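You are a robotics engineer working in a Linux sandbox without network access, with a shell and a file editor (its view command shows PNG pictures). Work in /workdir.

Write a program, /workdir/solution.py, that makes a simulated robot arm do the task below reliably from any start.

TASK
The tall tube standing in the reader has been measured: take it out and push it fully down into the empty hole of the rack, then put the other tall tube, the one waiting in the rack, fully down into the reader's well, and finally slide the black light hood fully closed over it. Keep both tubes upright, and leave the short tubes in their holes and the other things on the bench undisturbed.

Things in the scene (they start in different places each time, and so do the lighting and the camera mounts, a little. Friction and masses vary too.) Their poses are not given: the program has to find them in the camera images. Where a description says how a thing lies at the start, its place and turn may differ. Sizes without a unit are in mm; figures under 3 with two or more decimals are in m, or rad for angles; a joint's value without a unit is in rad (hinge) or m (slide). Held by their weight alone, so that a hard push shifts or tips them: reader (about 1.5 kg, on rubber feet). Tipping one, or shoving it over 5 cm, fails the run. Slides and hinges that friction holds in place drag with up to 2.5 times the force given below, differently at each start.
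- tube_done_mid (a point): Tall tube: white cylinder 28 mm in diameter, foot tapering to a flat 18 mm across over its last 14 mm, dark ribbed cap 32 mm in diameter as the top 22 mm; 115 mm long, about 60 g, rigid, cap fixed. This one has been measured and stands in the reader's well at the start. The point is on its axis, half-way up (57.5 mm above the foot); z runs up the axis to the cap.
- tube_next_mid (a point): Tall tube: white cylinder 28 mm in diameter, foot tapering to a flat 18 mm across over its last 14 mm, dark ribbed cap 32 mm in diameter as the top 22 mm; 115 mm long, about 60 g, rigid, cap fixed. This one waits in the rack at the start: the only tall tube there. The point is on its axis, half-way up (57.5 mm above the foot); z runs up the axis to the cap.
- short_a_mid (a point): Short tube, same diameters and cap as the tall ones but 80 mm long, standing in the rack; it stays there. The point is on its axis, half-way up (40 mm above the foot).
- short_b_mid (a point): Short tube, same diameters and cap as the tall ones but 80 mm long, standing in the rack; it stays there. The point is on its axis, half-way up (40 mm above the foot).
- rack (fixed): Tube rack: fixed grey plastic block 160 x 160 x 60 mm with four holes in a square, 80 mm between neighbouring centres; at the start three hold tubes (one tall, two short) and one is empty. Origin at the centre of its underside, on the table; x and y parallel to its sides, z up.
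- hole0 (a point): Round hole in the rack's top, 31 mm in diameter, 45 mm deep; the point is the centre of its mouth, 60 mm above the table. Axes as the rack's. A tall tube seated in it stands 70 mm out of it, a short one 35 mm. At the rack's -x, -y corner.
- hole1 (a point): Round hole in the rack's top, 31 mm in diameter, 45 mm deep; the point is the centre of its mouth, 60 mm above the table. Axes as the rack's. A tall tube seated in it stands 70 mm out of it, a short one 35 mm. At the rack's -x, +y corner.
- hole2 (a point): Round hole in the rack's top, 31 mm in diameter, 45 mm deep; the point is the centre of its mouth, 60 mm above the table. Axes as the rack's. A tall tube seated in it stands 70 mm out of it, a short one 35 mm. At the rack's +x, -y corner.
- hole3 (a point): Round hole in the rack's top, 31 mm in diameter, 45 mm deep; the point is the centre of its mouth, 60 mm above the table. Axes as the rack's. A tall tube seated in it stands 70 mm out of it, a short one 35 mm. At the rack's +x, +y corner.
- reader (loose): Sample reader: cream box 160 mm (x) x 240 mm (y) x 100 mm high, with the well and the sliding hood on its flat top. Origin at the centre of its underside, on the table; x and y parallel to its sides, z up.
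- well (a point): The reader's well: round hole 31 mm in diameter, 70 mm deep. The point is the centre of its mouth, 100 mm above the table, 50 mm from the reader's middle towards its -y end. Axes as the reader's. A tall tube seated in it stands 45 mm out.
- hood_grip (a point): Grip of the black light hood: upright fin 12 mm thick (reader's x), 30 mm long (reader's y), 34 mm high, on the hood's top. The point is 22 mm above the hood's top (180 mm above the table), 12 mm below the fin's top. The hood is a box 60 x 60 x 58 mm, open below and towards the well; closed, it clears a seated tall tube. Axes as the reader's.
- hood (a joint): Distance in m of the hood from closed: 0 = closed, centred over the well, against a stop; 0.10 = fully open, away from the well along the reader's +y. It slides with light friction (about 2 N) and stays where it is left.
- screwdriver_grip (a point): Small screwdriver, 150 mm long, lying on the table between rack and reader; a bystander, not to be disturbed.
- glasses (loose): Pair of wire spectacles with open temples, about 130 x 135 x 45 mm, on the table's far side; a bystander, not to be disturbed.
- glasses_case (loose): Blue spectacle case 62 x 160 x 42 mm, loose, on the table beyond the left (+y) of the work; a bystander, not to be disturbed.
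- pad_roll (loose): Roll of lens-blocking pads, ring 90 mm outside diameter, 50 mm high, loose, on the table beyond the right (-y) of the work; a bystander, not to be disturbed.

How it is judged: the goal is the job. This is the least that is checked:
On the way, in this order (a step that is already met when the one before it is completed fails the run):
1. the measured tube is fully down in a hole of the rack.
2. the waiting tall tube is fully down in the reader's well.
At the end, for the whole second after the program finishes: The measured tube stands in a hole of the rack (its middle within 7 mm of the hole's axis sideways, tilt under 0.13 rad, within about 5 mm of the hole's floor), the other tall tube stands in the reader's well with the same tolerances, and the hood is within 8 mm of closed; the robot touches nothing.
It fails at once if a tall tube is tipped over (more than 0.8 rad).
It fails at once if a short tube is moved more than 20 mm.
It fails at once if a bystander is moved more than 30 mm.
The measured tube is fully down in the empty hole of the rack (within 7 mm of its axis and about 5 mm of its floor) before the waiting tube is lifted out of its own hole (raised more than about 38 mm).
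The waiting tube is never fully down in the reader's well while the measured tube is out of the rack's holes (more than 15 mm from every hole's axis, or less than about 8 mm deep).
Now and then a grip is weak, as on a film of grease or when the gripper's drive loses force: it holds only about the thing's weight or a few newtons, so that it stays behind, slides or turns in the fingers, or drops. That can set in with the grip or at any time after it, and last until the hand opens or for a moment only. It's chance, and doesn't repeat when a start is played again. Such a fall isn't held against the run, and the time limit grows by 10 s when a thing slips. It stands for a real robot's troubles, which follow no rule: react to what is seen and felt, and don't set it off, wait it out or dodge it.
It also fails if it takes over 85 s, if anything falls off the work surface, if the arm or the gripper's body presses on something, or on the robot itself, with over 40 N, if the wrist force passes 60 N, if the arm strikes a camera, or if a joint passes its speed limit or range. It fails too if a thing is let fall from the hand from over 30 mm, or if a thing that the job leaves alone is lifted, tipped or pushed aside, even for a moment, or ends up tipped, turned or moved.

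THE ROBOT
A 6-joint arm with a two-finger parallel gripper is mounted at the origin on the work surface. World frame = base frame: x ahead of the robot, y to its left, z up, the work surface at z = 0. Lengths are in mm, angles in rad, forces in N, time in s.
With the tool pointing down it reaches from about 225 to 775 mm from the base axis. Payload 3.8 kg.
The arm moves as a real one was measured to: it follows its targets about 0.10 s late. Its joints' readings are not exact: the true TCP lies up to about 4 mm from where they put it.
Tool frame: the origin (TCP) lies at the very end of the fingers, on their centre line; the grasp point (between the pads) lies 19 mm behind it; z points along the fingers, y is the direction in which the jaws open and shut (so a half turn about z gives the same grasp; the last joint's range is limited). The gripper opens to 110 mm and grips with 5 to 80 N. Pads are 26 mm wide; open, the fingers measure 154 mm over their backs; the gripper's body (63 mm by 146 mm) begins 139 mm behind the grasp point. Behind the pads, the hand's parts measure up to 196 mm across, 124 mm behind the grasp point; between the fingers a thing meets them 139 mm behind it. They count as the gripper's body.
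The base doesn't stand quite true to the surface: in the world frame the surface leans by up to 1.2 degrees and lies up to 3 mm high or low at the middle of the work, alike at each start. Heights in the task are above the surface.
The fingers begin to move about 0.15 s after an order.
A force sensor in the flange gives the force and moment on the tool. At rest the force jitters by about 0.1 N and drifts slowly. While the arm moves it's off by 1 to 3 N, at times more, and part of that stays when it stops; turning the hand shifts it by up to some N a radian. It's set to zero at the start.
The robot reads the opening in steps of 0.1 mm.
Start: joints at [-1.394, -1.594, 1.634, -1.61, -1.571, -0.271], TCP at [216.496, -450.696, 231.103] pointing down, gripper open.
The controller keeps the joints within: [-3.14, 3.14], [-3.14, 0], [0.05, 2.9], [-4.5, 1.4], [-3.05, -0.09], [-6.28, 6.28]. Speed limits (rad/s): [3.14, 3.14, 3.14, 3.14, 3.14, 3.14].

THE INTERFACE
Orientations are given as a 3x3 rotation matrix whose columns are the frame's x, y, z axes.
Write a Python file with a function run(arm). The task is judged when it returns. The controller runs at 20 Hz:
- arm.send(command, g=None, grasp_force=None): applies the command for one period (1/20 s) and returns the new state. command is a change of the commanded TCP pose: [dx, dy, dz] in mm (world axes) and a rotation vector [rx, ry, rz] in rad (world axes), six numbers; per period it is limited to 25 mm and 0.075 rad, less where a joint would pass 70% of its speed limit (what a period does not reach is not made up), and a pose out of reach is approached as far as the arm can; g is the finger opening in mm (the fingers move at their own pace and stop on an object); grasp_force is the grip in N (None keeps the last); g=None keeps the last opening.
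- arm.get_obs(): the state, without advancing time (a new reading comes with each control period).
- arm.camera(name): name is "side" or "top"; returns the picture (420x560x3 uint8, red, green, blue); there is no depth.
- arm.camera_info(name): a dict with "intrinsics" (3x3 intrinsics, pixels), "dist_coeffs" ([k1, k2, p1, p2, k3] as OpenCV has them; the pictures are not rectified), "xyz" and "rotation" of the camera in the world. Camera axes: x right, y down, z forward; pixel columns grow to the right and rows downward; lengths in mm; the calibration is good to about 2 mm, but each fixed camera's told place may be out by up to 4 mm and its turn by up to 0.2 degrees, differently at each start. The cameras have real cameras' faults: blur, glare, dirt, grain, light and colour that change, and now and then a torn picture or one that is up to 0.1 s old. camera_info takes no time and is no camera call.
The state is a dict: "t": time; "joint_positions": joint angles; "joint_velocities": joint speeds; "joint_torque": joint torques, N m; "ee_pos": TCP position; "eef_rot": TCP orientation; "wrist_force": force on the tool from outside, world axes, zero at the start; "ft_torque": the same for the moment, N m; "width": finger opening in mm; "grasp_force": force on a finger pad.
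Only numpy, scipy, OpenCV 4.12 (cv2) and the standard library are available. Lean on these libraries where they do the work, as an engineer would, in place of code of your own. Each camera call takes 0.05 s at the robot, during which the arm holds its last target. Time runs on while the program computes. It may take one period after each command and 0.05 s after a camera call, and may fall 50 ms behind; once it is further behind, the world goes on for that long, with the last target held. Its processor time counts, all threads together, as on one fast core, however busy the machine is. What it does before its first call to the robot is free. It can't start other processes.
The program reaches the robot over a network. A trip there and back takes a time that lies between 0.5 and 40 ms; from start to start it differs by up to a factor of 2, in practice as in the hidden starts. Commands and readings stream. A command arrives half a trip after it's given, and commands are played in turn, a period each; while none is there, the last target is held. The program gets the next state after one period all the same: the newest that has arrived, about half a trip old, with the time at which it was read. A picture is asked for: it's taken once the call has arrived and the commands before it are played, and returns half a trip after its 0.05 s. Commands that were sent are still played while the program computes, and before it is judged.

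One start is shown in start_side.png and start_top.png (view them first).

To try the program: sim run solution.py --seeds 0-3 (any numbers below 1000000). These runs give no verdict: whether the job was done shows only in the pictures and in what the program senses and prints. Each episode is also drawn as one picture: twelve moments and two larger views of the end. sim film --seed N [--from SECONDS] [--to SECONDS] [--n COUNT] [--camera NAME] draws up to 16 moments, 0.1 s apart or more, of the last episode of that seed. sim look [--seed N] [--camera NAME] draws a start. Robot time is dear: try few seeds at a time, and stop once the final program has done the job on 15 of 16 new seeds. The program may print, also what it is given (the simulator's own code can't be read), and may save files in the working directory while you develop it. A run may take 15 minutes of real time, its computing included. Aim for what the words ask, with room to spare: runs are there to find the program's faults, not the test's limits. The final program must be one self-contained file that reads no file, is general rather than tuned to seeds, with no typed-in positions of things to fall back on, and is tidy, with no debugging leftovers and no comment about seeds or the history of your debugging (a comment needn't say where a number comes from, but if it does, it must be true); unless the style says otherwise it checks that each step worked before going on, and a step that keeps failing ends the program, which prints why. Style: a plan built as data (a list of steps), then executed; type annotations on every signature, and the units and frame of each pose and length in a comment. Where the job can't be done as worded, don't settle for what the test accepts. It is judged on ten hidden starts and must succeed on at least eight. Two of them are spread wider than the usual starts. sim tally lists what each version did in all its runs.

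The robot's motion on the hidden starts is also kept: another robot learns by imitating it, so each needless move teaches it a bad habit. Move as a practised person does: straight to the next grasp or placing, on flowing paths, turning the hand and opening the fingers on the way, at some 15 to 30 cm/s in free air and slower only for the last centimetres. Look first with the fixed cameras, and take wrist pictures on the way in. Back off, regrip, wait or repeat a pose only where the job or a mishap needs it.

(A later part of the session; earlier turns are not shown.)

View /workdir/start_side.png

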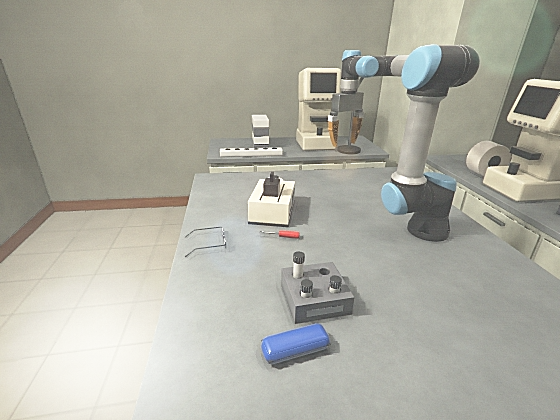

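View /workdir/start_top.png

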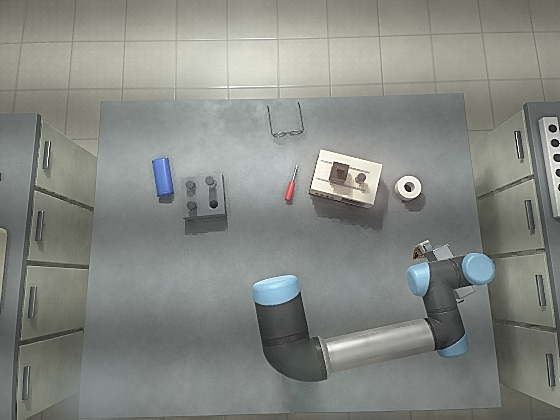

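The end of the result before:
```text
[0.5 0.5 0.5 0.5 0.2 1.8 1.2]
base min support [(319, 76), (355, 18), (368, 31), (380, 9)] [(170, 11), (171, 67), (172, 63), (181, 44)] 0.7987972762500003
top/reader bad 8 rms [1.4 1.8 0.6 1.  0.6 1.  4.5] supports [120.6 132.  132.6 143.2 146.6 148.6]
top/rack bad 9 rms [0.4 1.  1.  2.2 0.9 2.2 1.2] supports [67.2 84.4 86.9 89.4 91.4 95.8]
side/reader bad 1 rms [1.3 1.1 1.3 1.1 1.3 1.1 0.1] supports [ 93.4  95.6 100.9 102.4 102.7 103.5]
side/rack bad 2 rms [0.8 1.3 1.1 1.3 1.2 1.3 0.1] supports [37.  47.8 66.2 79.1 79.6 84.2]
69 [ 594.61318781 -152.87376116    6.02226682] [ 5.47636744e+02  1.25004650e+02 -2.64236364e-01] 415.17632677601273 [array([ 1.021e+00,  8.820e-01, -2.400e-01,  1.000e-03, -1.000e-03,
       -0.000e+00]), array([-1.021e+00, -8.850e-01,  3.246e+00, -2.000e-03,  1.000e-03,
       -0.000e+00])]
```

```bash
cd /workdir; grep -v 'MARK(' src.py > solution.py; awk 'length>100{print FILENAME":"NR": "$0}' solution.py; python3 -m pyflakes solution.py 2>&1 | head; sed -n '/^class View/,/^# -* search/p' solution.py; cat src.py wrap.py > dev.py; for s in 521 528; do sim run dev.py --seeds $s | sed 's/(forces.*limit)//'; done
```

```text
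solution.py:358:     bodies = [Thing(pose, reader_solids(0.0)[:1]) for view in views for pose in reader_guesses(view)]
solution.py:680:         if not wary or np.linalg.norm((hand.target - grip)[:2]) > 4.0 or hand.target[2] > above[2] + 5:
class View:
    """One camera's picture with its calibration, in the bench frame."""

    def __init__(self, info: dict[str, Any], frames: list[Array]) -> None:
        self.matrix = np.asarray(info["intrinsics"])
        self.distortion = np.asarray(info["dist_coeffs"])
        self.eye = BENCH_ROT.T @ (info["xyz"] - BENCH_ORIGIN)  # mm, bench frame
        self.axes = BENCH_ROT.T @ info["rotation"]
        self.error = np.zeros(6)  # correction made to the told pose: mm, rad; bench frame
        greys = np.array([cv2.cvtColor(f.astype(np.float32), cv2.COLOR_RGB2GRAY) for f in frames])
        self.grey = np.sort(greys, 0)[1:-1].mean(0)  # the extremes hold tears and flicker
        self.smooth = cv2.GaussianBlur(self.grey, (0, 0), 0.7)

    def project(self, points: Array) -> Array:
        """Pixels of points (mm, bench frame); unlike cv2.projectPoints it forms no Jacobian."""
        local = (points - self.eye) @ self.axes
        flat = local[..., :2] / local[..., 2:]
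        r2 = (flat ** 2).sum(-1, keepdims=True)
        k1, k2, _, _, k3 = self.distortion
        flat = flat * (1 + r2 * (k1 + r2 * (k2 + r2 * k3)))
        return flat * self.matrix.diagonal()[:2] + self.matrix[:2, 2]

    def correct(self, change: Array) -> None:
        """Shift (mm) and turn (rad) the camera, in the bench frame."""
        self.error = self.error + change
        self.eye = self.eye + change[:3]
        self.axes = Rotation.from_rotvec(change[3:]).as_matrix() @ self.axes

    def log_blur(self, sigma: float) -> Array:
        """Log brightness, blurred by sigma pixels."""
        return np.log(cv2.GaussianBlur(self.grey, (0, 0), sigma) + 15.0)

    def plan_view(self, image: Array, z: float) -> Array:
        """The image resampled on the search grid at height z (mm)."""
        return sample(image, self.project(at_height(GRID, z)))


def sample(image: Array, pixels: Array) -> Array:
    """Values of the image at a two-dimensional array of pixels."""
    return cv2.remap(image, pixels.astype(np.float32), None, cv2.INTER_CUBIC,
                     borderMode=cv2.BORDER_REPLICATE)


# ------------------------------------------------------------------ shapes
@dataclass(frozen=True)
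class Solid:
    """An upright box (half = two half sides) or cylinder (half = radius); mm, its owner's frame."""
    centre: Array
    half: tuple[float, ...]
    bottom: float
    top: float
    shade: int  # +1 brighter than its surroundings, -1 darker, 0 either

    def hides(self, points: Array, eye: Array) -> Array:
        """Which points lie behind it as seen from eye (all in mm, the owner's frame)."""
        ray = eye - points
        start = points[:, :2] - self.centre
        near = np.maximum((self.bottom - points[:, 2]) / ray[:, 2], 0.0)
        far = (self.top - 0.5 - points[:, 2]) / ray[:, 2]
        half = np.array(self.half) - 0.5
        if len(half) == 2:
            ends = (np.array([-half, half])[:, None] - start) / (ray[:, :2] + 1e-9)
            return np.maximum(near, ends.min(0).max(1)) < np.minimum(far, ends.max(0).min(1))
        closest = -(start * ray[:, :2]).sum(1) / (ray[:, :2] ** 2).sum(1)
        closest = np.clip(closest, near, far)[:, None]
        return (near < far) & (np.linalg.norm(start + closest * ray[:, :2], axis=1) < half[0])

    def outline(self, eye: Array) -> Iterator[tuple[Array, Array, int]]:
        """Its edges seen from eye: pieces as two end points (mm, owner's frame) and their shade.

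        The pieces have the solid (or its top) to the same side. Of dark or round solids only
        the silhouette is given.
        """
        if len(self.half) == 2:
            ring = self.centre + np.array([[1, 1], [1, -1], [-1, -1], [-1, 1]]) * self.half
        else:
            angles = np.arctan2(*(eye[:2] - self.centre)[::-1]) - np.arange(12) * np.pi / 6
            ring = self.centre + self.half[0] * np.stack([np.cos(angles), np.sin(angles)], 1)
        after = np.roll(ring, -1, 0)
        outward = (after - ring) @ np.array([[0.0, 1.0], [-1.0, 0.0]])
        facing = ((eye[:2] - ring) * outward).sum(1) > 0
        for i, (a, b) in enumerate(zip(ring, after)):
            a0, b0, a1, b1 = (np.append(p, z) for z in (self.bottom, self.top) for p in (a, b))
            if facing[i] and self.shade != 0:
                yield a0, b0, self.shade
            if not facing[i] or (len(self.half) == 2 and self.shade >= 0):
                yield a1, b1, self.shade
            if facing[i] != facing[i - 1] and self.top > self.bottom:
                yield *((a1, a0) if facing[i] else (a0, a1)), min(self.shade, 0)


def tube_solids(centre: Array, mouth: float, top: float) -> list[Solid]:
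    """The part of a tube that stands out of a hole (mm, the owner's frame)."""
    return [Solid(centre, (TUBE_RADIUS,), mouth, top - CAP_HEIGHT, 0),
            Solid(centre, (CAP_RADIUS,), top - CAP_HEIGHT, top, -1)]


@dataclass
class Thing:
    """Solids that share a frame."""
    pose: Array  # x, y (mm) and yaw (rad), bench frame
    solids: list[Solid]

    def to_bench(self, points: Array) -> Array:
        """Points of its own frame in the bench frame (mm)."""
        return points @ turn(self.pose[2]).T + at_height(self.pose[:2], 0.0)

    def from_bench(self, points: Array) -> Array:
        """Points of the bench frame in its own frame (mm)."""
        return (points - at_height(self.pose[:2], 0.0)) @ turn(self.pose[2])


def rack_solids(empty: int, tall: int) -> list[Solid]:
    """The rack, given which hole is empty and which holds the tall tube."""
    solids = [Solid(np.zeros(2), (RACK_HALF, RACK_HALF), 0.0, RACK_TOP, 0),
              Solid(HOLES[empty], (HOLE_RADIUS,), RACK_TOP, RACK_TOP, -1)]
    for i in {0, 1, 2, 3} - {empty}:
        solids += tube_solids(HOLES[i], RACK_TOP, RACK_FLOOR + (TALL if i == tall else SHORT))
    return solids


def reader_solids(hood: float) -> list[Solid]:
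    """Body, hood, fin and the tube in the well, with the hood open by hood (mm)."""
    centre = WELL + [0.0, hood]
    return [Solid(np.zeros(2), READER_HALF, READER_PLINTH, READER_TOP, 1),
            Solid(centre, (HOOD_HALF, HOOD_HALF), HOOD_BOTTOM, HOOD_TOP, -1),
            Solid(centre, FIN_HALF, HOOD_TOP, FIN_TOP, -1),
            *tube_solids(WELL, READER_TOP, WELL_FLOOR + TALL)]


class Edges:
    """The edges of one thing that one view sees, cut into short pieces."""
    PIECE = 12.0  # mm
    STEP = 0.25  # pixels between the samples of a profile

    def __init__(self, view: View, thing: Thing, others: list[Thing]) -> None:
        eye = thing.from_bench(view.eye)
        pieces, shades = [], []
        for solid in thing.solids:
            for a, b, shade in solid.outline(eye):
                count = max(1, round(np.linalg.norm(b - a) / self.PIECE))
                along = (np.arange(count)[:, None] + [0.17, 0.5, 0.83]) / count
                pieces.append(a + along[..., None] * (b - a))
                shades += [shade] * count
        points = np.concatenate(pieces)  # mm, the thing's frame; three to a piece
        middles = thing.to_bench(points[:, 1])
        pixels = view.project(thing.to_bench(points))
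        length = np.linalg.norm(pixels[:, 2] - pixels[:, 0], axis=1) * 1.5
        seen = length > 0.7
        for owner in [thing, *others]:
            local, local_eye = owner.from_bench(middles), owner.from_bench(view.eye)
            for solid in owner.solids:
                seen &= ~solid.hides(local, local_eye)
        self.view, self.thing = view, thing
        self.points, self.shades, self.length = points[seen], np.array(shades)[seen], length[seen]

    def profiles(self, reach: float) -> tuple[Array, Array, Array]:
        """Offsets across the pieces (pixels), each piece's contrast at them, and their normals."""
        pixels = self.view.project(self.thing.to_bench(self.points))
        along = pixels[:, 2] - pixels[:, 0]
        normals = along[:, ::-1] * [-1, 1] / np.linalg.norm(along, axis=1, keepdims=True)
        offsets = np.arange(-reach - 0.5, reach + 0.51, self.STEP)
        taps = pixels[:, :, None] + offsets[:, None] * normals[:, None, None]
        values = sample(self.view.smooth, taps.reshape(len(taps), -1, 2))
        values = values.reshape(len(taps), 3, -1).mean(1)
        contrast = (values[:, 4:] - values[:, :-4]) / (values.mean(1, keepdims=True) + 15.0)
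        shades = self.shades[:, None]
        return offsets[2:-2], np.where(shades == 0, np.abs(contrast), contrast * shades), normals

    def support(self) -> float:
        """How well the picture bears the edges out, in pixels of outline."""
        contrast = self.profiles(0.5)[1].max(1)
        # A missing edge counts against the fit, unless the picture is washed out there.
        grey = sample(self.view.smooth, self.view.project(self.thing.to_bench(self.points)))
        expected = np.interp(grey.mean(1), [215.0, 245.0], [0.25, 0.0])
        return float(self.length @ (np.tanh(contrast / 0.15) - expected))

    def measure(self, reach: float) -> tuple[Array, Array, Array]:
        """Per piece: the offset to the picture's edge (pixels), a weight, and the piece's slopes.

        The slopes say how it moves with the thing's x, y, yaw and the camera's shift and turn.
        """
        offsets, contrast, normals = self.profiles(reach + 0.5)
        peaks = (contrast[:, 1:-1] >= contrast[:, :-2]) & (contrast[:, 1:-1] > contrast[:, 2:])
        merit = contrast[:, 1:-1] * peaks * np.exp(-0.5 * (offsets[1:-1] / reach) ** 2)
        rows, best = np.arange(len(merit)), merit.argmax(1) + 1
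        low, mid, high = (contrast[rows, best + k] for k in (-1, 0, 1))
        fine = np.clip(0.5 * (high - low) / np.maximum(2 * mid - low - high, 1e-9), -0.5, 0.5)
        weight = self.length / 3 * np.tanh(np.maximum(merit.max(1), 0.0) / 0.1) ** 2
        middles = self.thing.to_bench(self.points[:, 1])
        moved = self.view.project(middles + np.eye(3)[:, None]) - self.view.project(middles)
        slope = (moved * normals).sum(-1).T  # pixels per mm along each bench axis
        swing = np.cross(middles - at_height(self.thing.pose[:2], 0.0), slope)[:, 2]
        slopes = np.column_stack([slope[:, :2], swing,
                                  -slope, np.cross(slope, middles - self.view.eye)])
        return offsets[best] + fine * self.STEP, weight, slopes


def fit(views: list[View], things: list[Thing], others: list[Thing], reaches: list[float],
        cameras_too: bool = False) -> float:
    """Move things onto the pictures' edges, one round per reach (pixels); returns their support.

    The others only hide edges. With cameras_too the camera poses give way within their tolerance.
    """
    edges = [(i, j, Edges(view, thing, [t for t in things + others if t is not thing]))
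             for i, thing in enumerate(things) for j, view in enumerate(views)]
    split = 3 * len(things)
    damping = [10.0, 10.0, 0.1] * len(things)  # mm, mm, rad
    prior = np.concatenate([damping, np.tile(CAMERA_SIGMA, len(views))]) ** -2
    free = len(prior) if cameras_too else split
    for reach in reaches:
        normal = np.diag(prior)
        pull = -prior * np.concatenate([np.zeros(split), *(view.error for view in views)])
        for i, j, edge in edges:
            offset, weight, slopes = edge.measure(reach)
            weight = weight / (1 + (offset / (0.5 * reach)) ** 2)
            columns = np.r_[3 * i:3 * i + 3, split + 6 * j:split + 6 * j + 6]
            normal[np.ix_(columns, columns)] += slopes.T @ (weight[:, None] * slopes)
            pull[columns] += slopes.T @ (weight * offset)
        step = np.linalg.solve(normal[:free, :free], pull[:free])
        for thing, change in zip(things, step[:split].reshape(-1, 3)):
            thing.pose = thing.pose + change
        for view, change in zip(views, step[split:].reshape(-1, 6)):
            view.correct(change)
    return sum(edge.support() for _, _, edge in edges)


# ------------------------------------------------------------------ search
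seed 521: ran (22.95 s, 1.71 s of it while the program computed)
  peaks : {'wrist_N': 15.91, 'joint_speed': 0.39}
  printed:
    4.67 carry [-0.  0.]
    7.97 pushed -2.2 [-0.8 -0.2  9. ] 2.1 -0.1
    10.47 carry [ 0. -0.]
    14.02 pushed -1.3 [-0.5  0.2  7.9] 1.7 -0.2
    17.32 stop 85.5 -0.1 [ 1.9  7.7 12.1]
    Done: both tubes are seated and the hood is at its stop.
    AUDIT t=18.1 reader moved [-0.2  0.   0.1] hood -4.0 rack swapped True
    log 7202_10429
seed 521 drawn, picture: /workdir/pics/film_140_521.png
1 run
seed 528: ran (24.57 s, 1.77 s of it while the program computed)
  peaks : {'wrist_N': 15.26, 'joint_speed': 0.34}
  printed:
    5.82 carry [ 0. -0.]
    8.62 pushed 1.6 [-1.3 -0.9  9.6] 2.1 0.2
    11.12 carry [ 0.1 -0. ]
    14.87 pushed -2.0 [-1.2  0.9  9.8] 3.0 -0.5
    17.87 stop 87.8 5.3 [2.9 9.3 9.7]
    Done: both tubes are seated and the hood is at its stop.
    AUDIT t=18.7 reader moved [-0.  -0.3  0. ] hood 7.0 rack swapped True
    log 7348_10488
seed 528 drawn, picture: /workdir/pics/film_141_528.png
1 run
```

```bash
cd /workdir; python3 - <<'E'
s=open('src.py').read()
s=s.replace("    bodies = [Thing(pose, reader_solids(0.0)[:1]) for view in views for pose in reader_guesses(view)]","    bodies = [Thing(pose, reader_solids(0.0)[:1])\n              for view in views for pose in reader_guesses(view)]")
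s=s.replace("        if not wary or np.linalg.norm((hand.target - grip)[:2]) > 4.0 or hand.target[2] > above[2] + 5:","        there = np.linalg.norm((hand.target - grip)[:2]) < 4.0 and hand.target[2] < above[2] + 5.0\n        if not (wary and there):")
s=s.replace("        self.view, self.thing = view, thing\n","        seen[length.argmax()] = True  # even a hidden thing keeps a piece, so none is empty\n        self.view, self.thing = view, thing\n")
open('src.py','w').write(s)
E
grep -v 'MARK(' src.py > solution.py; awk 'length>100' solution.py; sim run solution.py --seeds 1000-1007 | sed 's/(forces.*limit)//' | grep -v printed
```

```text
seed 1000: ran (20.88 s, 0.8 s of it while the program computed)
  peaks : {'wrist_N': 17.64, 'joint_speed': 0.39}
    Done: both tubes are seated and the hood is at its stop.
seed 1001: ran (22.02 s, 0.78 s of it while the program computed)
  peaks : {'wrist_N': 17.47, 'joint_speed': 0.27}
    Done: both tubes are seated and the hood is at its stop.
seed 1002: ran (21.35 s, 0.78 s of it while the program computed)
  peaks : {'wrist_N': 18.46, 'joint_speed': 0.38}
    Done: both tubes are seated and the hood is at its stop.
seed 1003: ran (25.17 s, 0.79 s of it while the program computed)
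  peaks : {'wrist_N': 14.76, 'joint_speed': 0.29}
    move the measured tube to the rack: the tube slipped out of the fingers
    Done: both tubes are seated and the hood is at its stop.
seed 1004: ran (20.77 s, 0.72 s of it while the program computed)
  peaks : {'wrist_N': 14.27, 'joint_speed': 0.33}
    Done: both tubes are seated and the hood is at its stop.
seed 1005: ran (21.25 s, 0.84 s of it while the program computed)
  peaks : {'wrist_N': 22.29, 'joint_speed': 0.33}
    Done: both tubes are seated and the hood is at its stop.
seed 1006: ran (20.67 s, 0.74 s of it while the program computed)
  peaks : {'wrist_N': 16.19, 'joint_speed': 0.35}
    Done: both tubes are seated and the hood is at its stop.
seed 1007: ran (23.88 s, 0.77 s of it while the program computed)
  peaks : {'wrist_N': 17.24, 'joint_speed': 0.36}
    move the measured tube to the rack: the tube slipped out of the fingers
    Done: both tubes are seated and the hood is at its stop.
seed 1000 drawn, picture: /workdir/pics/film_149_1000.png
seed 1001 drawn, picture: /workdir/pics/film_149_1001.png
seed 1002 drawn, picture: /workdir/pics/film_149_1002.png
seed 1003 drawn, picture: /workdir/pics/film_149_1003.png
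seed 1004 drawn, picture: /workdir/pics/film_149_1004.png
seed 1005 drawn, picture: /workdir/pics/film_149_1005.png
seed 1006 drawn, picture: /workdir/pics/film_149_1006.png
seed 1007 drawn, picture: /workdir/pics/film_149_1007.png
8 run
```

```bash
cd /workdir; sim run solution.py --seeds 1008-1015 | sed 's/(forces.*limit)//' | grep -v -E 'printed|drawn'
python3 - <<'E'
import cv2,glob,numpy as np
T=[]
for s in range(1000,1016):
    im=cv2.imread(glob.glob('pics/film_*_%d.png'%s)[0])
    a=cv2.resize(im[70:205,70:220],(270,243),interpolation=cv2.INTER_CUBIC)
    t=np.hstack([a,im[815:1085,740:1040][13:256],im[790:1033,130:470]]); t=cv2.convertScaleAbs(t,alpha=1.3); cv2.putText(t,str(s),(5,20),0,.6,(0,255,255),2); T.append(t)
for k in(0,1): cv2.imwrite('pics/end%d.png'%k,cv2.resize(np.vstack([np.hstack(T[i:i+2]) for i in range(8*k,8*k+8,2)]),None,fx=1.3,fy=1.3,interpolation=cv2.INTER_CUBIC))
E
```

View /workdir/pics/end0.png

View /workdir/pics/end1.png

```text
seed 1008: ran (25.22 s, 0.79 s of it while the program computed)
  peaks : {'wrist_N': 17.81, 'joint_speed': 0.23}
    move the waiting tube to the reader: the tube slipped out of the fingers
    Done: both tubes are seated and the hood is at its stop.
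seed 1009: ran (20.32 s, 0.78 s of it while the program computed)
  peaks : {'wrist_N': 16.01, 'joint_speed': 0.34}
    Done: both tubes are seated and the hood is at its stop.
seed 1010: ran (21.82 s, 0.77 s of it while the program computed)
  peaks : {'wrist_N': 20.0, 'joint_speed': 0.23}
    Done: both tubes are seated and the hood is at its stop.
seed 1011: ran (21.18 s, 0.8 s of it while the program computed)
  peaks : {'wrist_N': 16.71, 'joint_speed': 0.39}
    Done: both tubes are seated and the hood is at its stop.
seed 1012: ran (23.29 s, 0.78 s of it while the program computed)
  peaks : {'wrist_N': 17.11, 'joint_speed': 0.28}
    move the waiting tube to the reader: the tube slipped out of the fingers
    Done: both tubes are seated and the hood is at its stop.
seed 1013: ran (20.09 s, 0.73 s of it while the program computed)
  peaks : {'wrist_N': 15.62, 'joint_speed': 0.3}
    Done: both tubes are seated and the hood is at its stop.
seed 1014: ran (21.9 s, 0.72 s of it while the program computed)
  peaks : {'wrist_N': 17.88, 'joint_speed': 0.23}
    Done: both tubes are seated and the hood is at its stop.
seed 1015: ran (21.06 s, 0.76 s of it while the program computed)
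  peaks : {'wrist_N': 17.94, 'joint_speed': 0.4}
    Done: both tubes are seated and the hood is at its stop.
8 run
```

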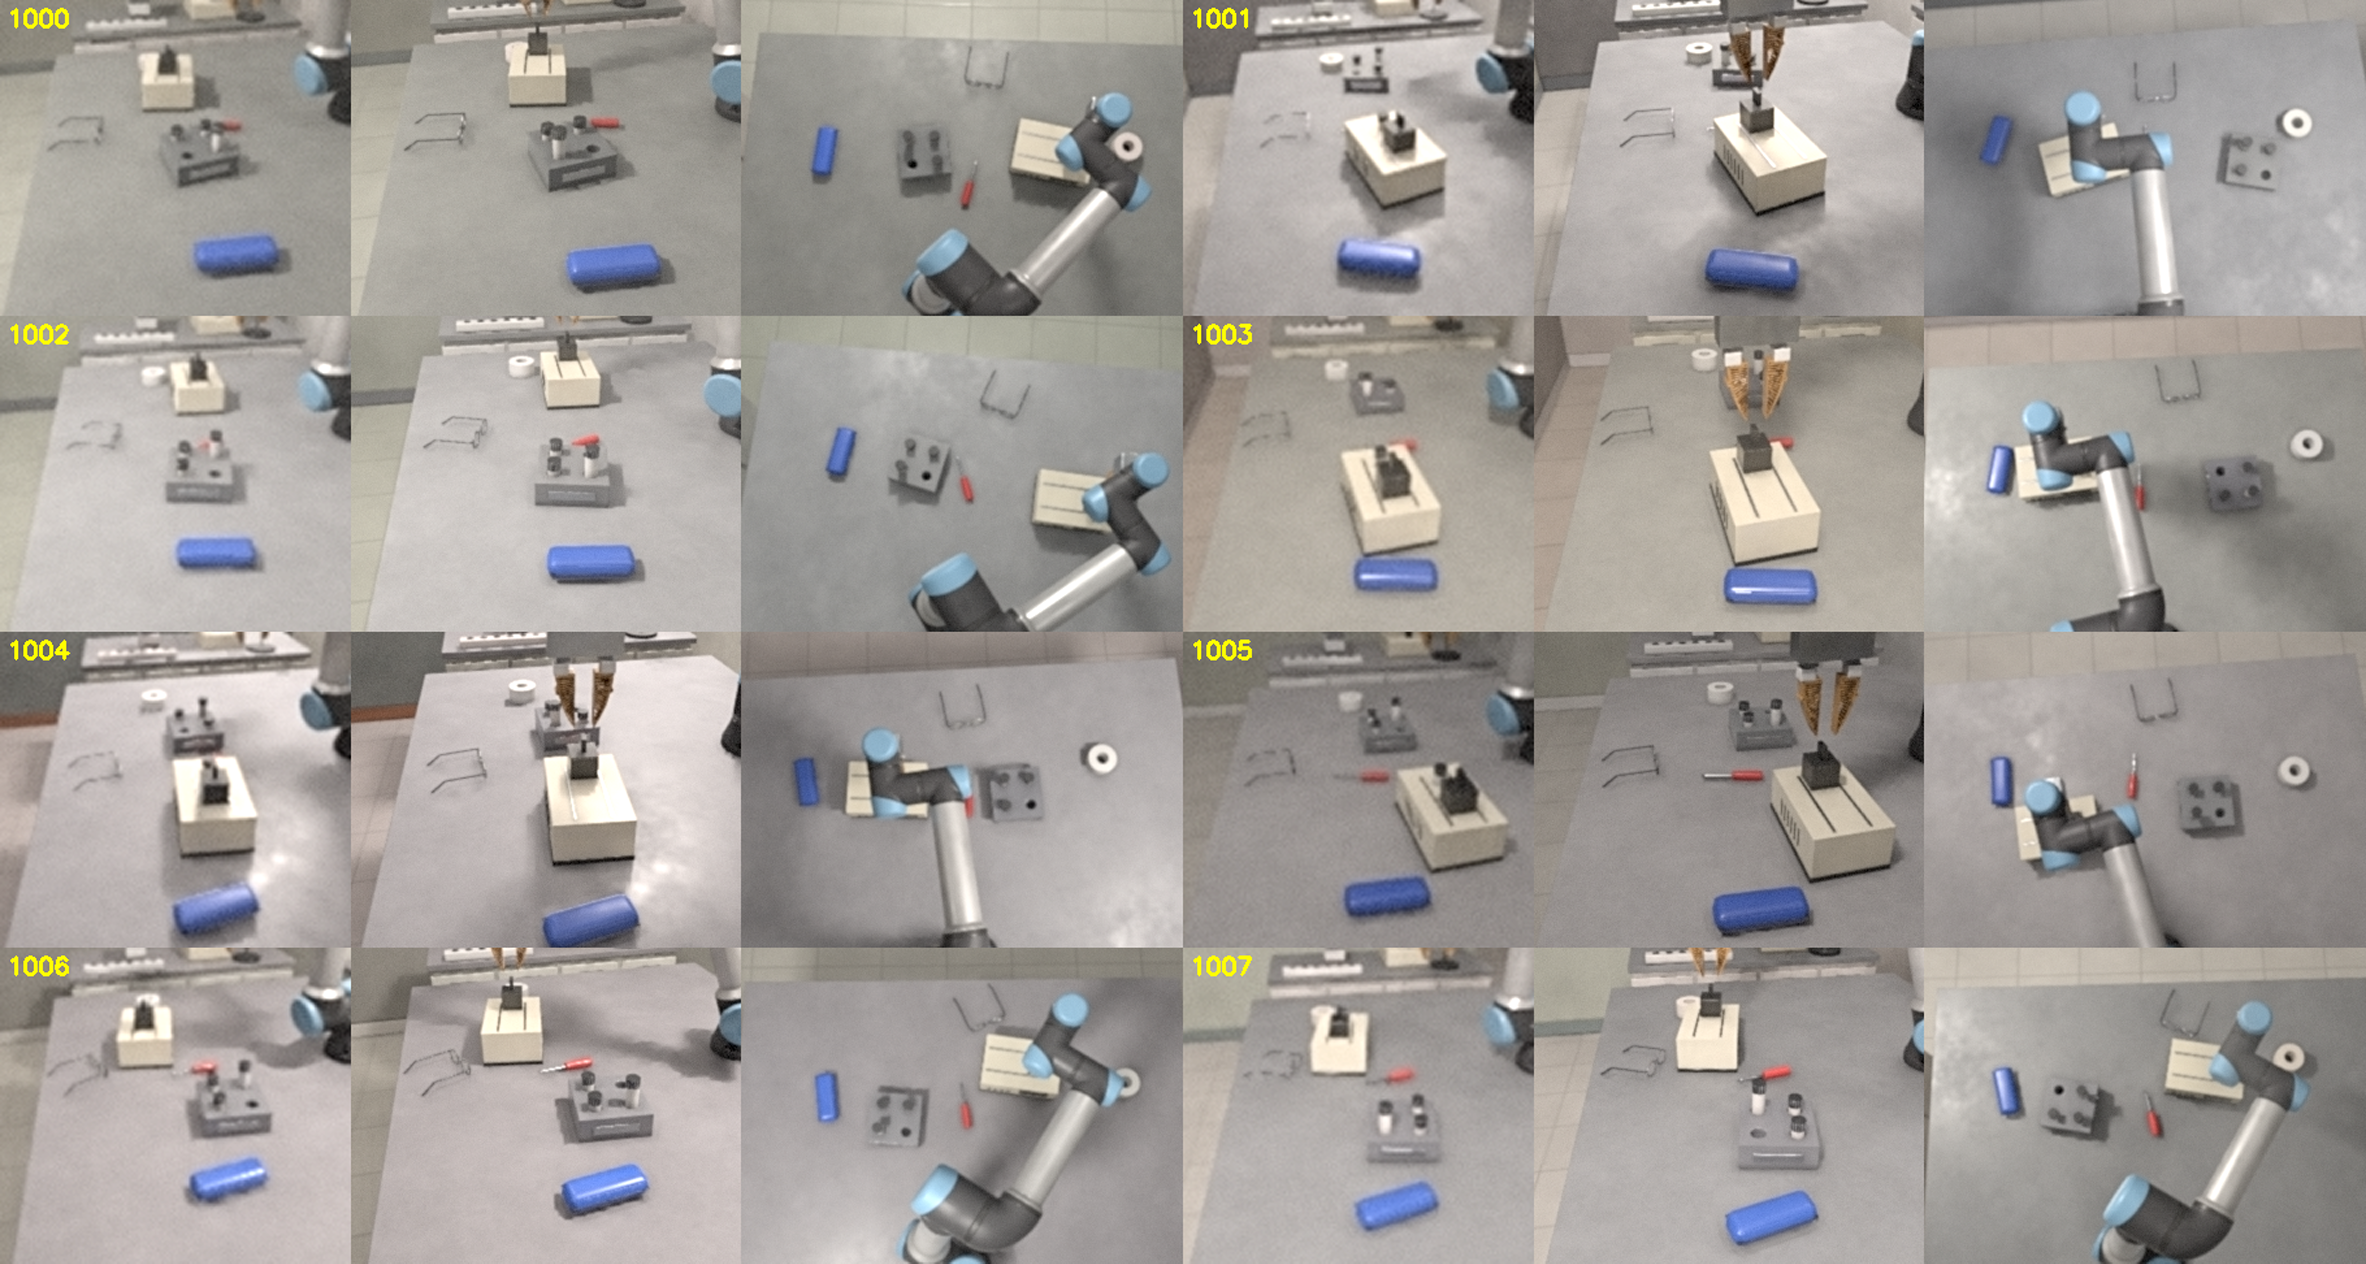

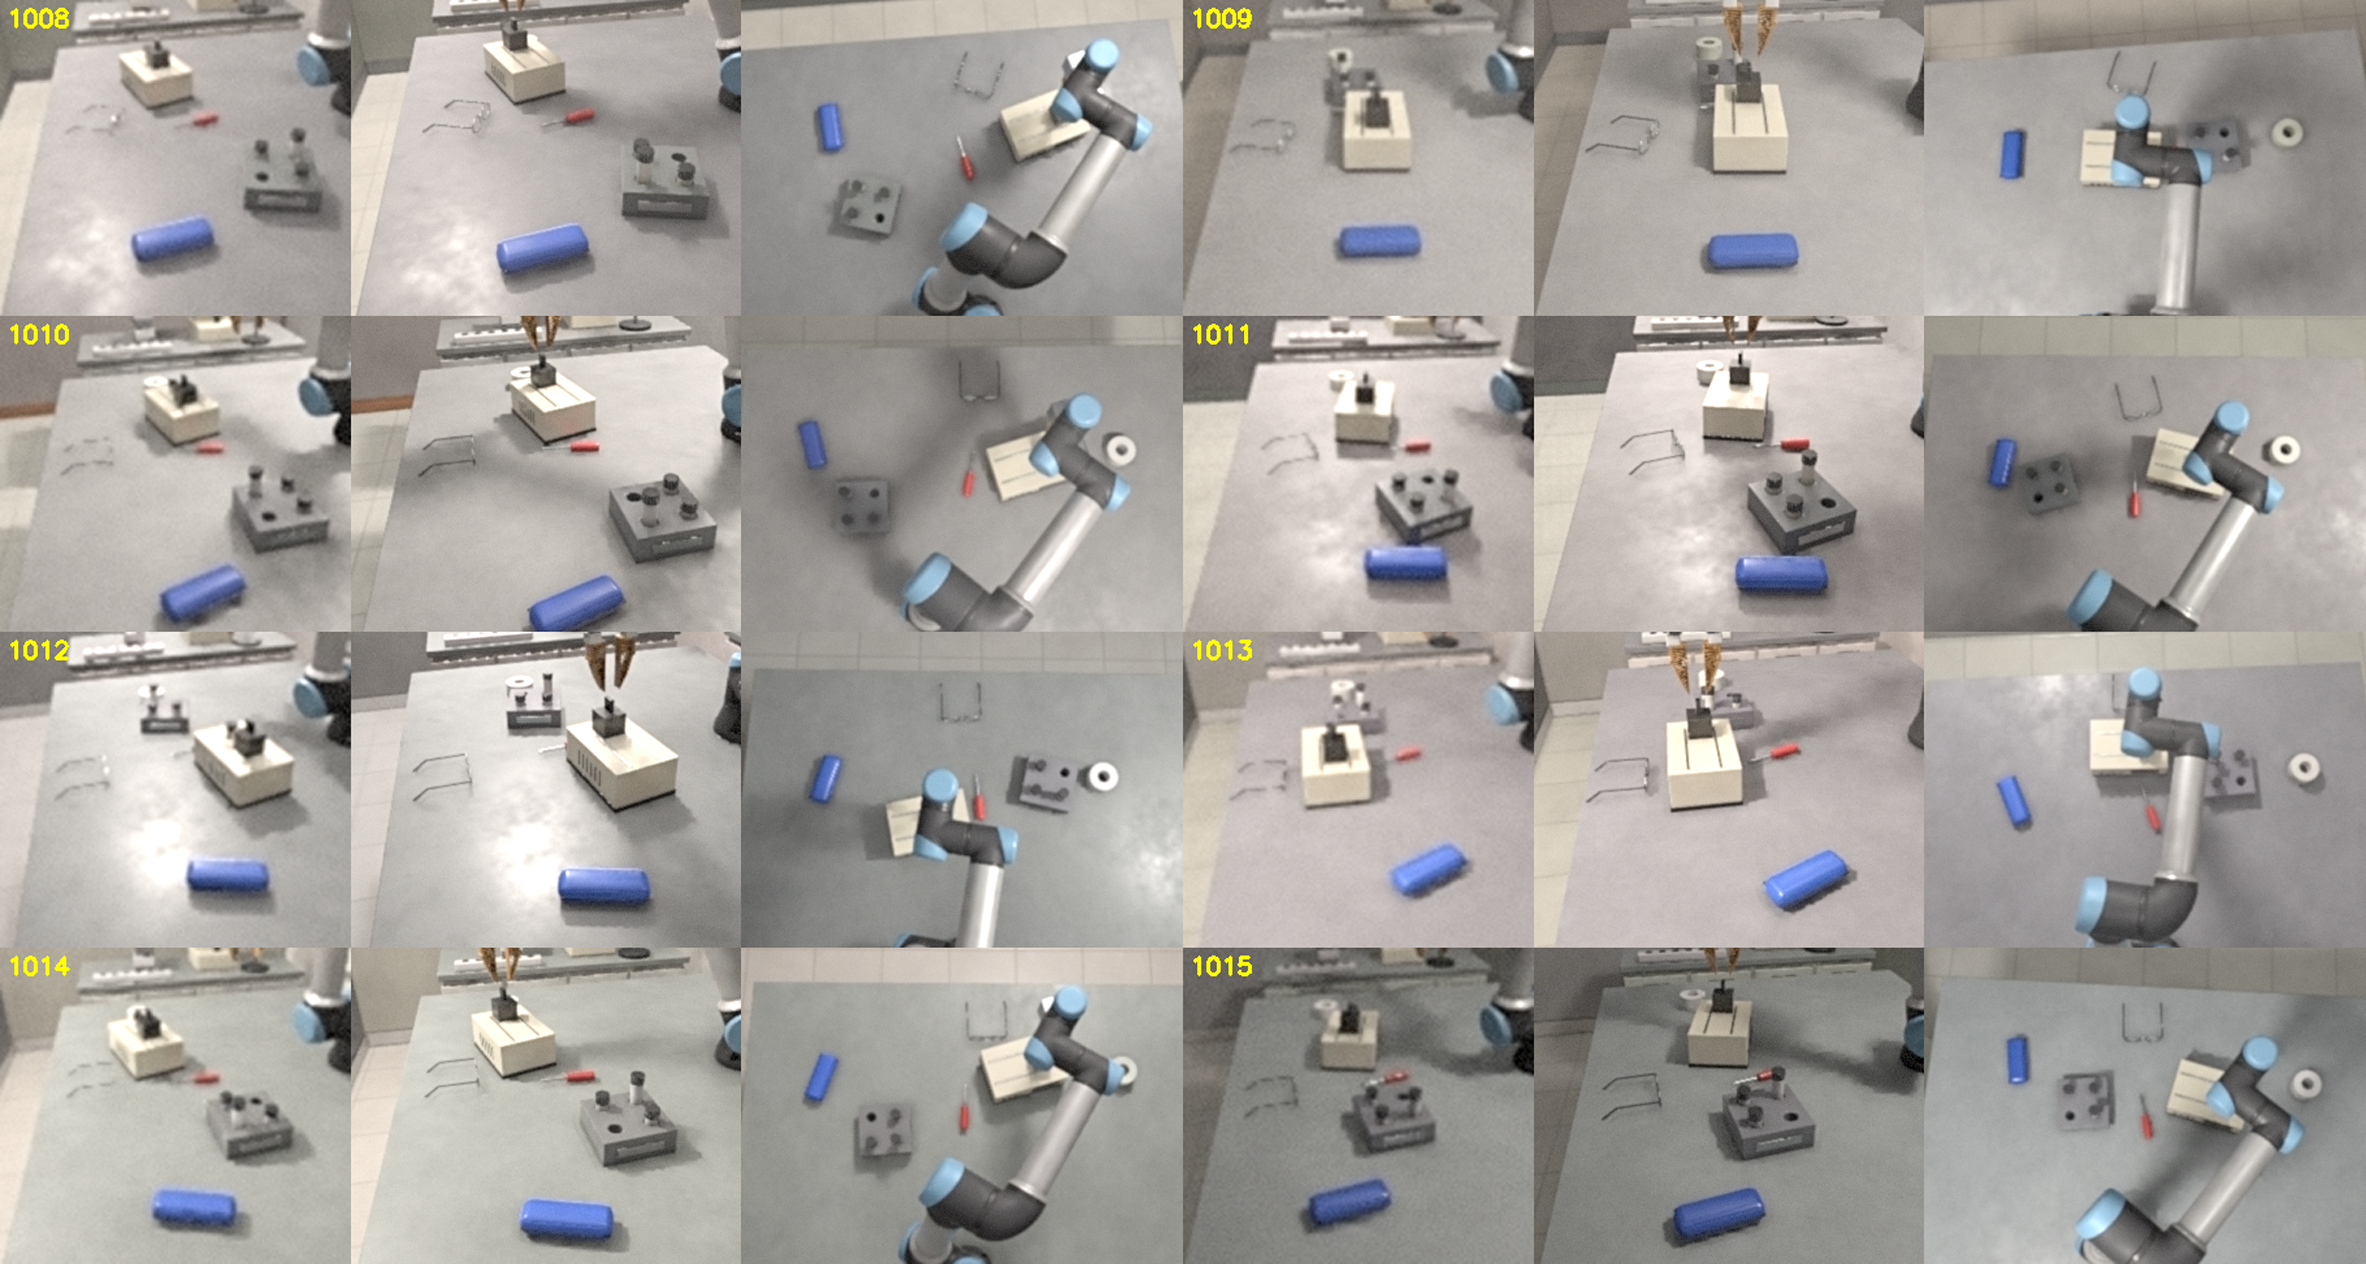

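```bash
cd /workdir; sim film --seed 1003 --from 5 --to 9.5 --n 16 --camera side; sim film --seed 1008 --from 10.5 --to 15 --n 16 --camera side; sim tally solution.py; grep -n -i -E 'seed|debug|MARK\(|DBG' solution.py; ls -t pics | head -3
```

```text
picture: /workdir/pics/part_0_1003.png
picture: /workdir/pics/part_1_1008.png
versions 1-2: 89 runs
version 3, touch.py: 3 runs, on seeds 0-2; peak wrist force 26 N, highest fall 0 mm, largest shift of a thing to be left alone 0 mm
version 4, dev.py: 2 runs, on seeds 0-1; peak wrist force 16 N, highest fall 0 mm, largest shift of a thing to be left alone 0 mm
version 5, dev.py: 6 runs, on seeds 0-5; peak wrist force 18 N, highest fall 0 mm, largest shift of a thing to be left alone 0 mm
version 6, devw.py: 12 runs, on seeds 0-11; peak wrist force 12 N, highest fall 0 mm, largest shift of a thing to be left alone 0 mm
version 7, dev.py: 22 runs, on seeds 4-25; peak wrist force 20 N, highest fall 0 mm, largest shift of a thing to be left alone 0 mm
version 8, devf.py: 1 runs, on seeds 30; peak wrist force 23 N, highest fall 0 mm, largest shift of a thing to be left alone 0 mm
version 9, devf.py: 1 runs, on seeds 31; peak wrist force 20 N, highest fall 0 mm, largest shift of a thing to be left alone 0 mm
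version 10, devf.py: 1 runs, on seeds 32; peak wrist force 20 N, highest fall 0 mm, largest shift of a thing to be left alone 0 mm
version 11, devf.py: 1 runs, on seeds 33; peak wrist force 20 N, highest fall 1 mm, largest shift of a thing to be left alone 0 mm
version 12, devf.py: 1 runs, on seeds 34; peak wrist force 14 N, highest fall 1 mm, largest shift of a thing to be left alone 0 mm
version 13, dev.py: 2 runs, on seeds 521,528; peak wrist force 16 N, highest fall 0 mm, largest shift of a thing to be left alone 0 mm
version 14, solution.py as it stands: 16 runs, on seeds 1000-1015; peak wrist force 22 N, highest fall 0 mm, largest shift of a thing to be left alone 0 mm
part_1_1008.png
part_0_1003.png
end1.png
```

View /workdir/pics/part_1_1008.png

View /workdir/pics/part_0_1003.png

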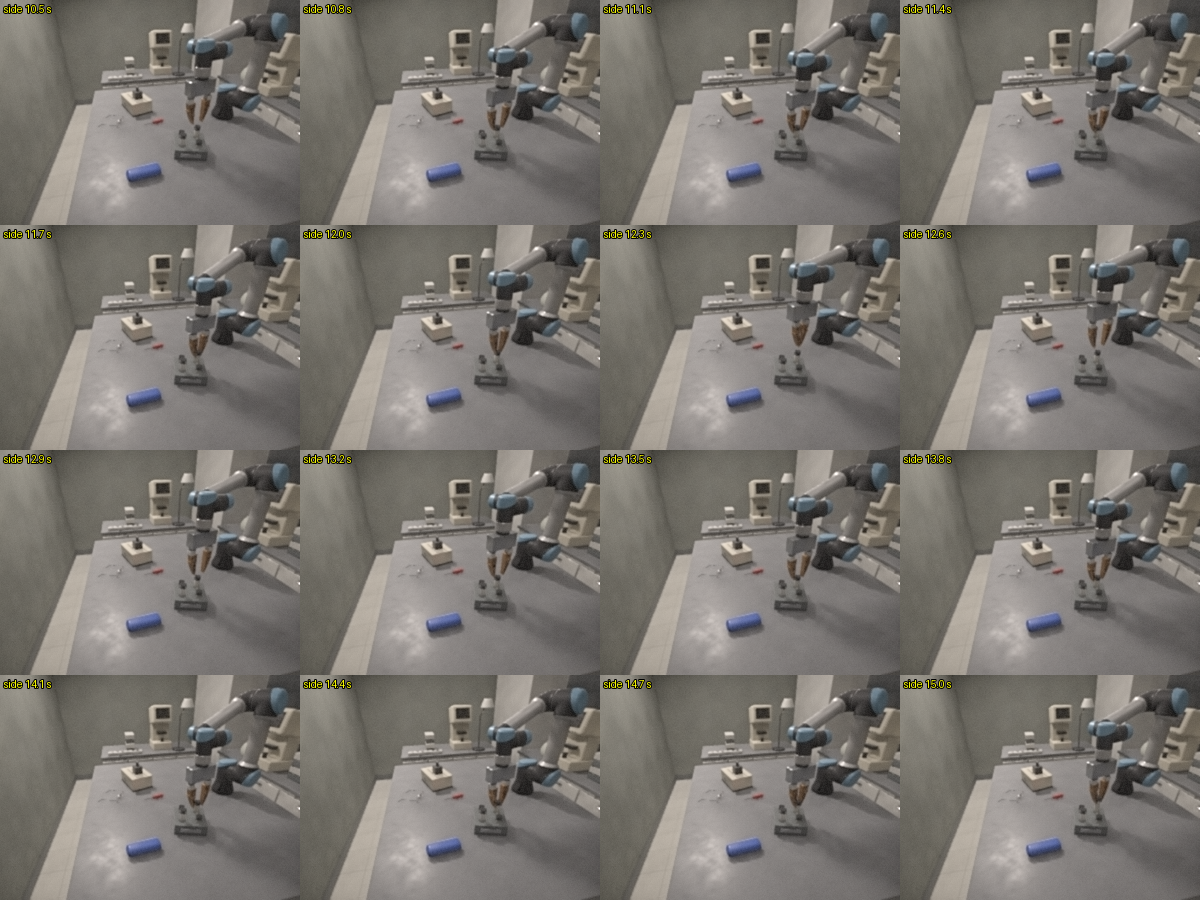

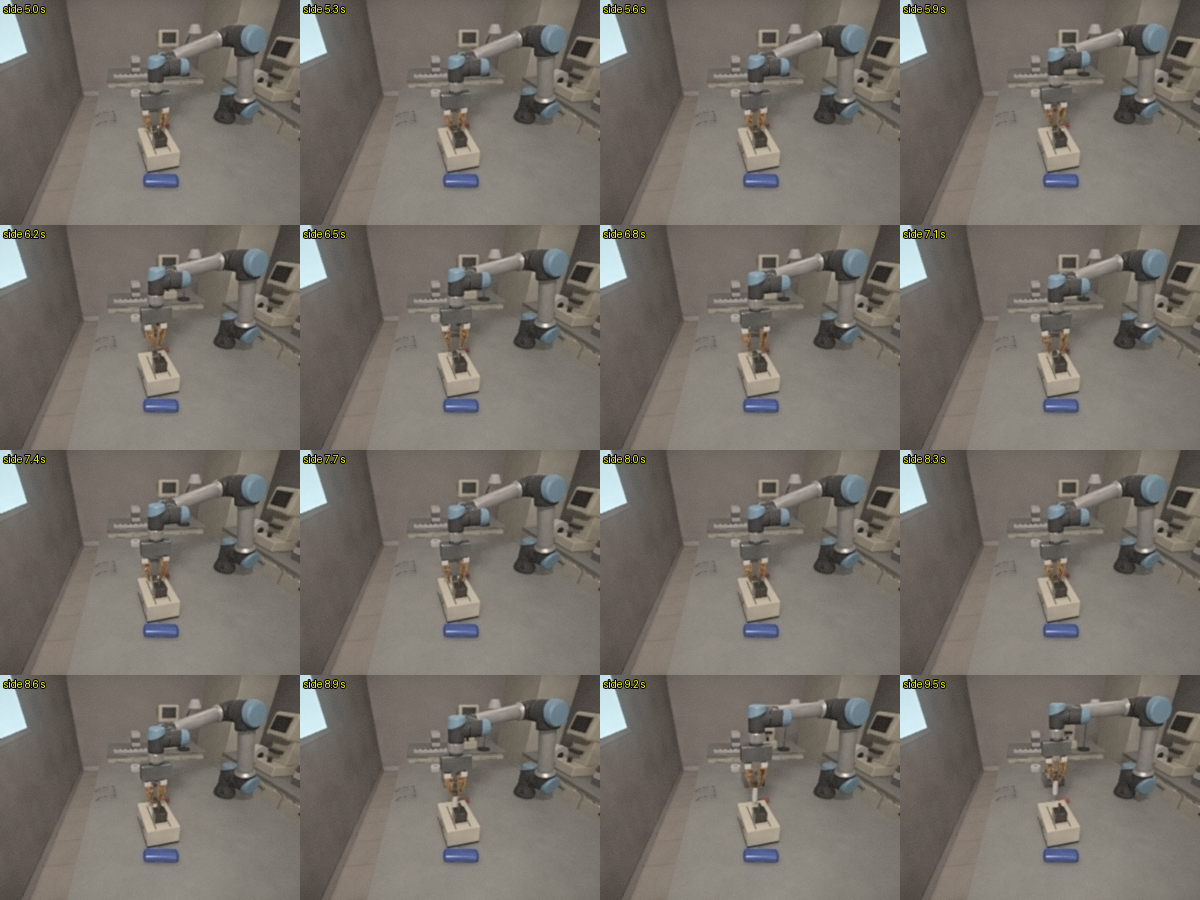

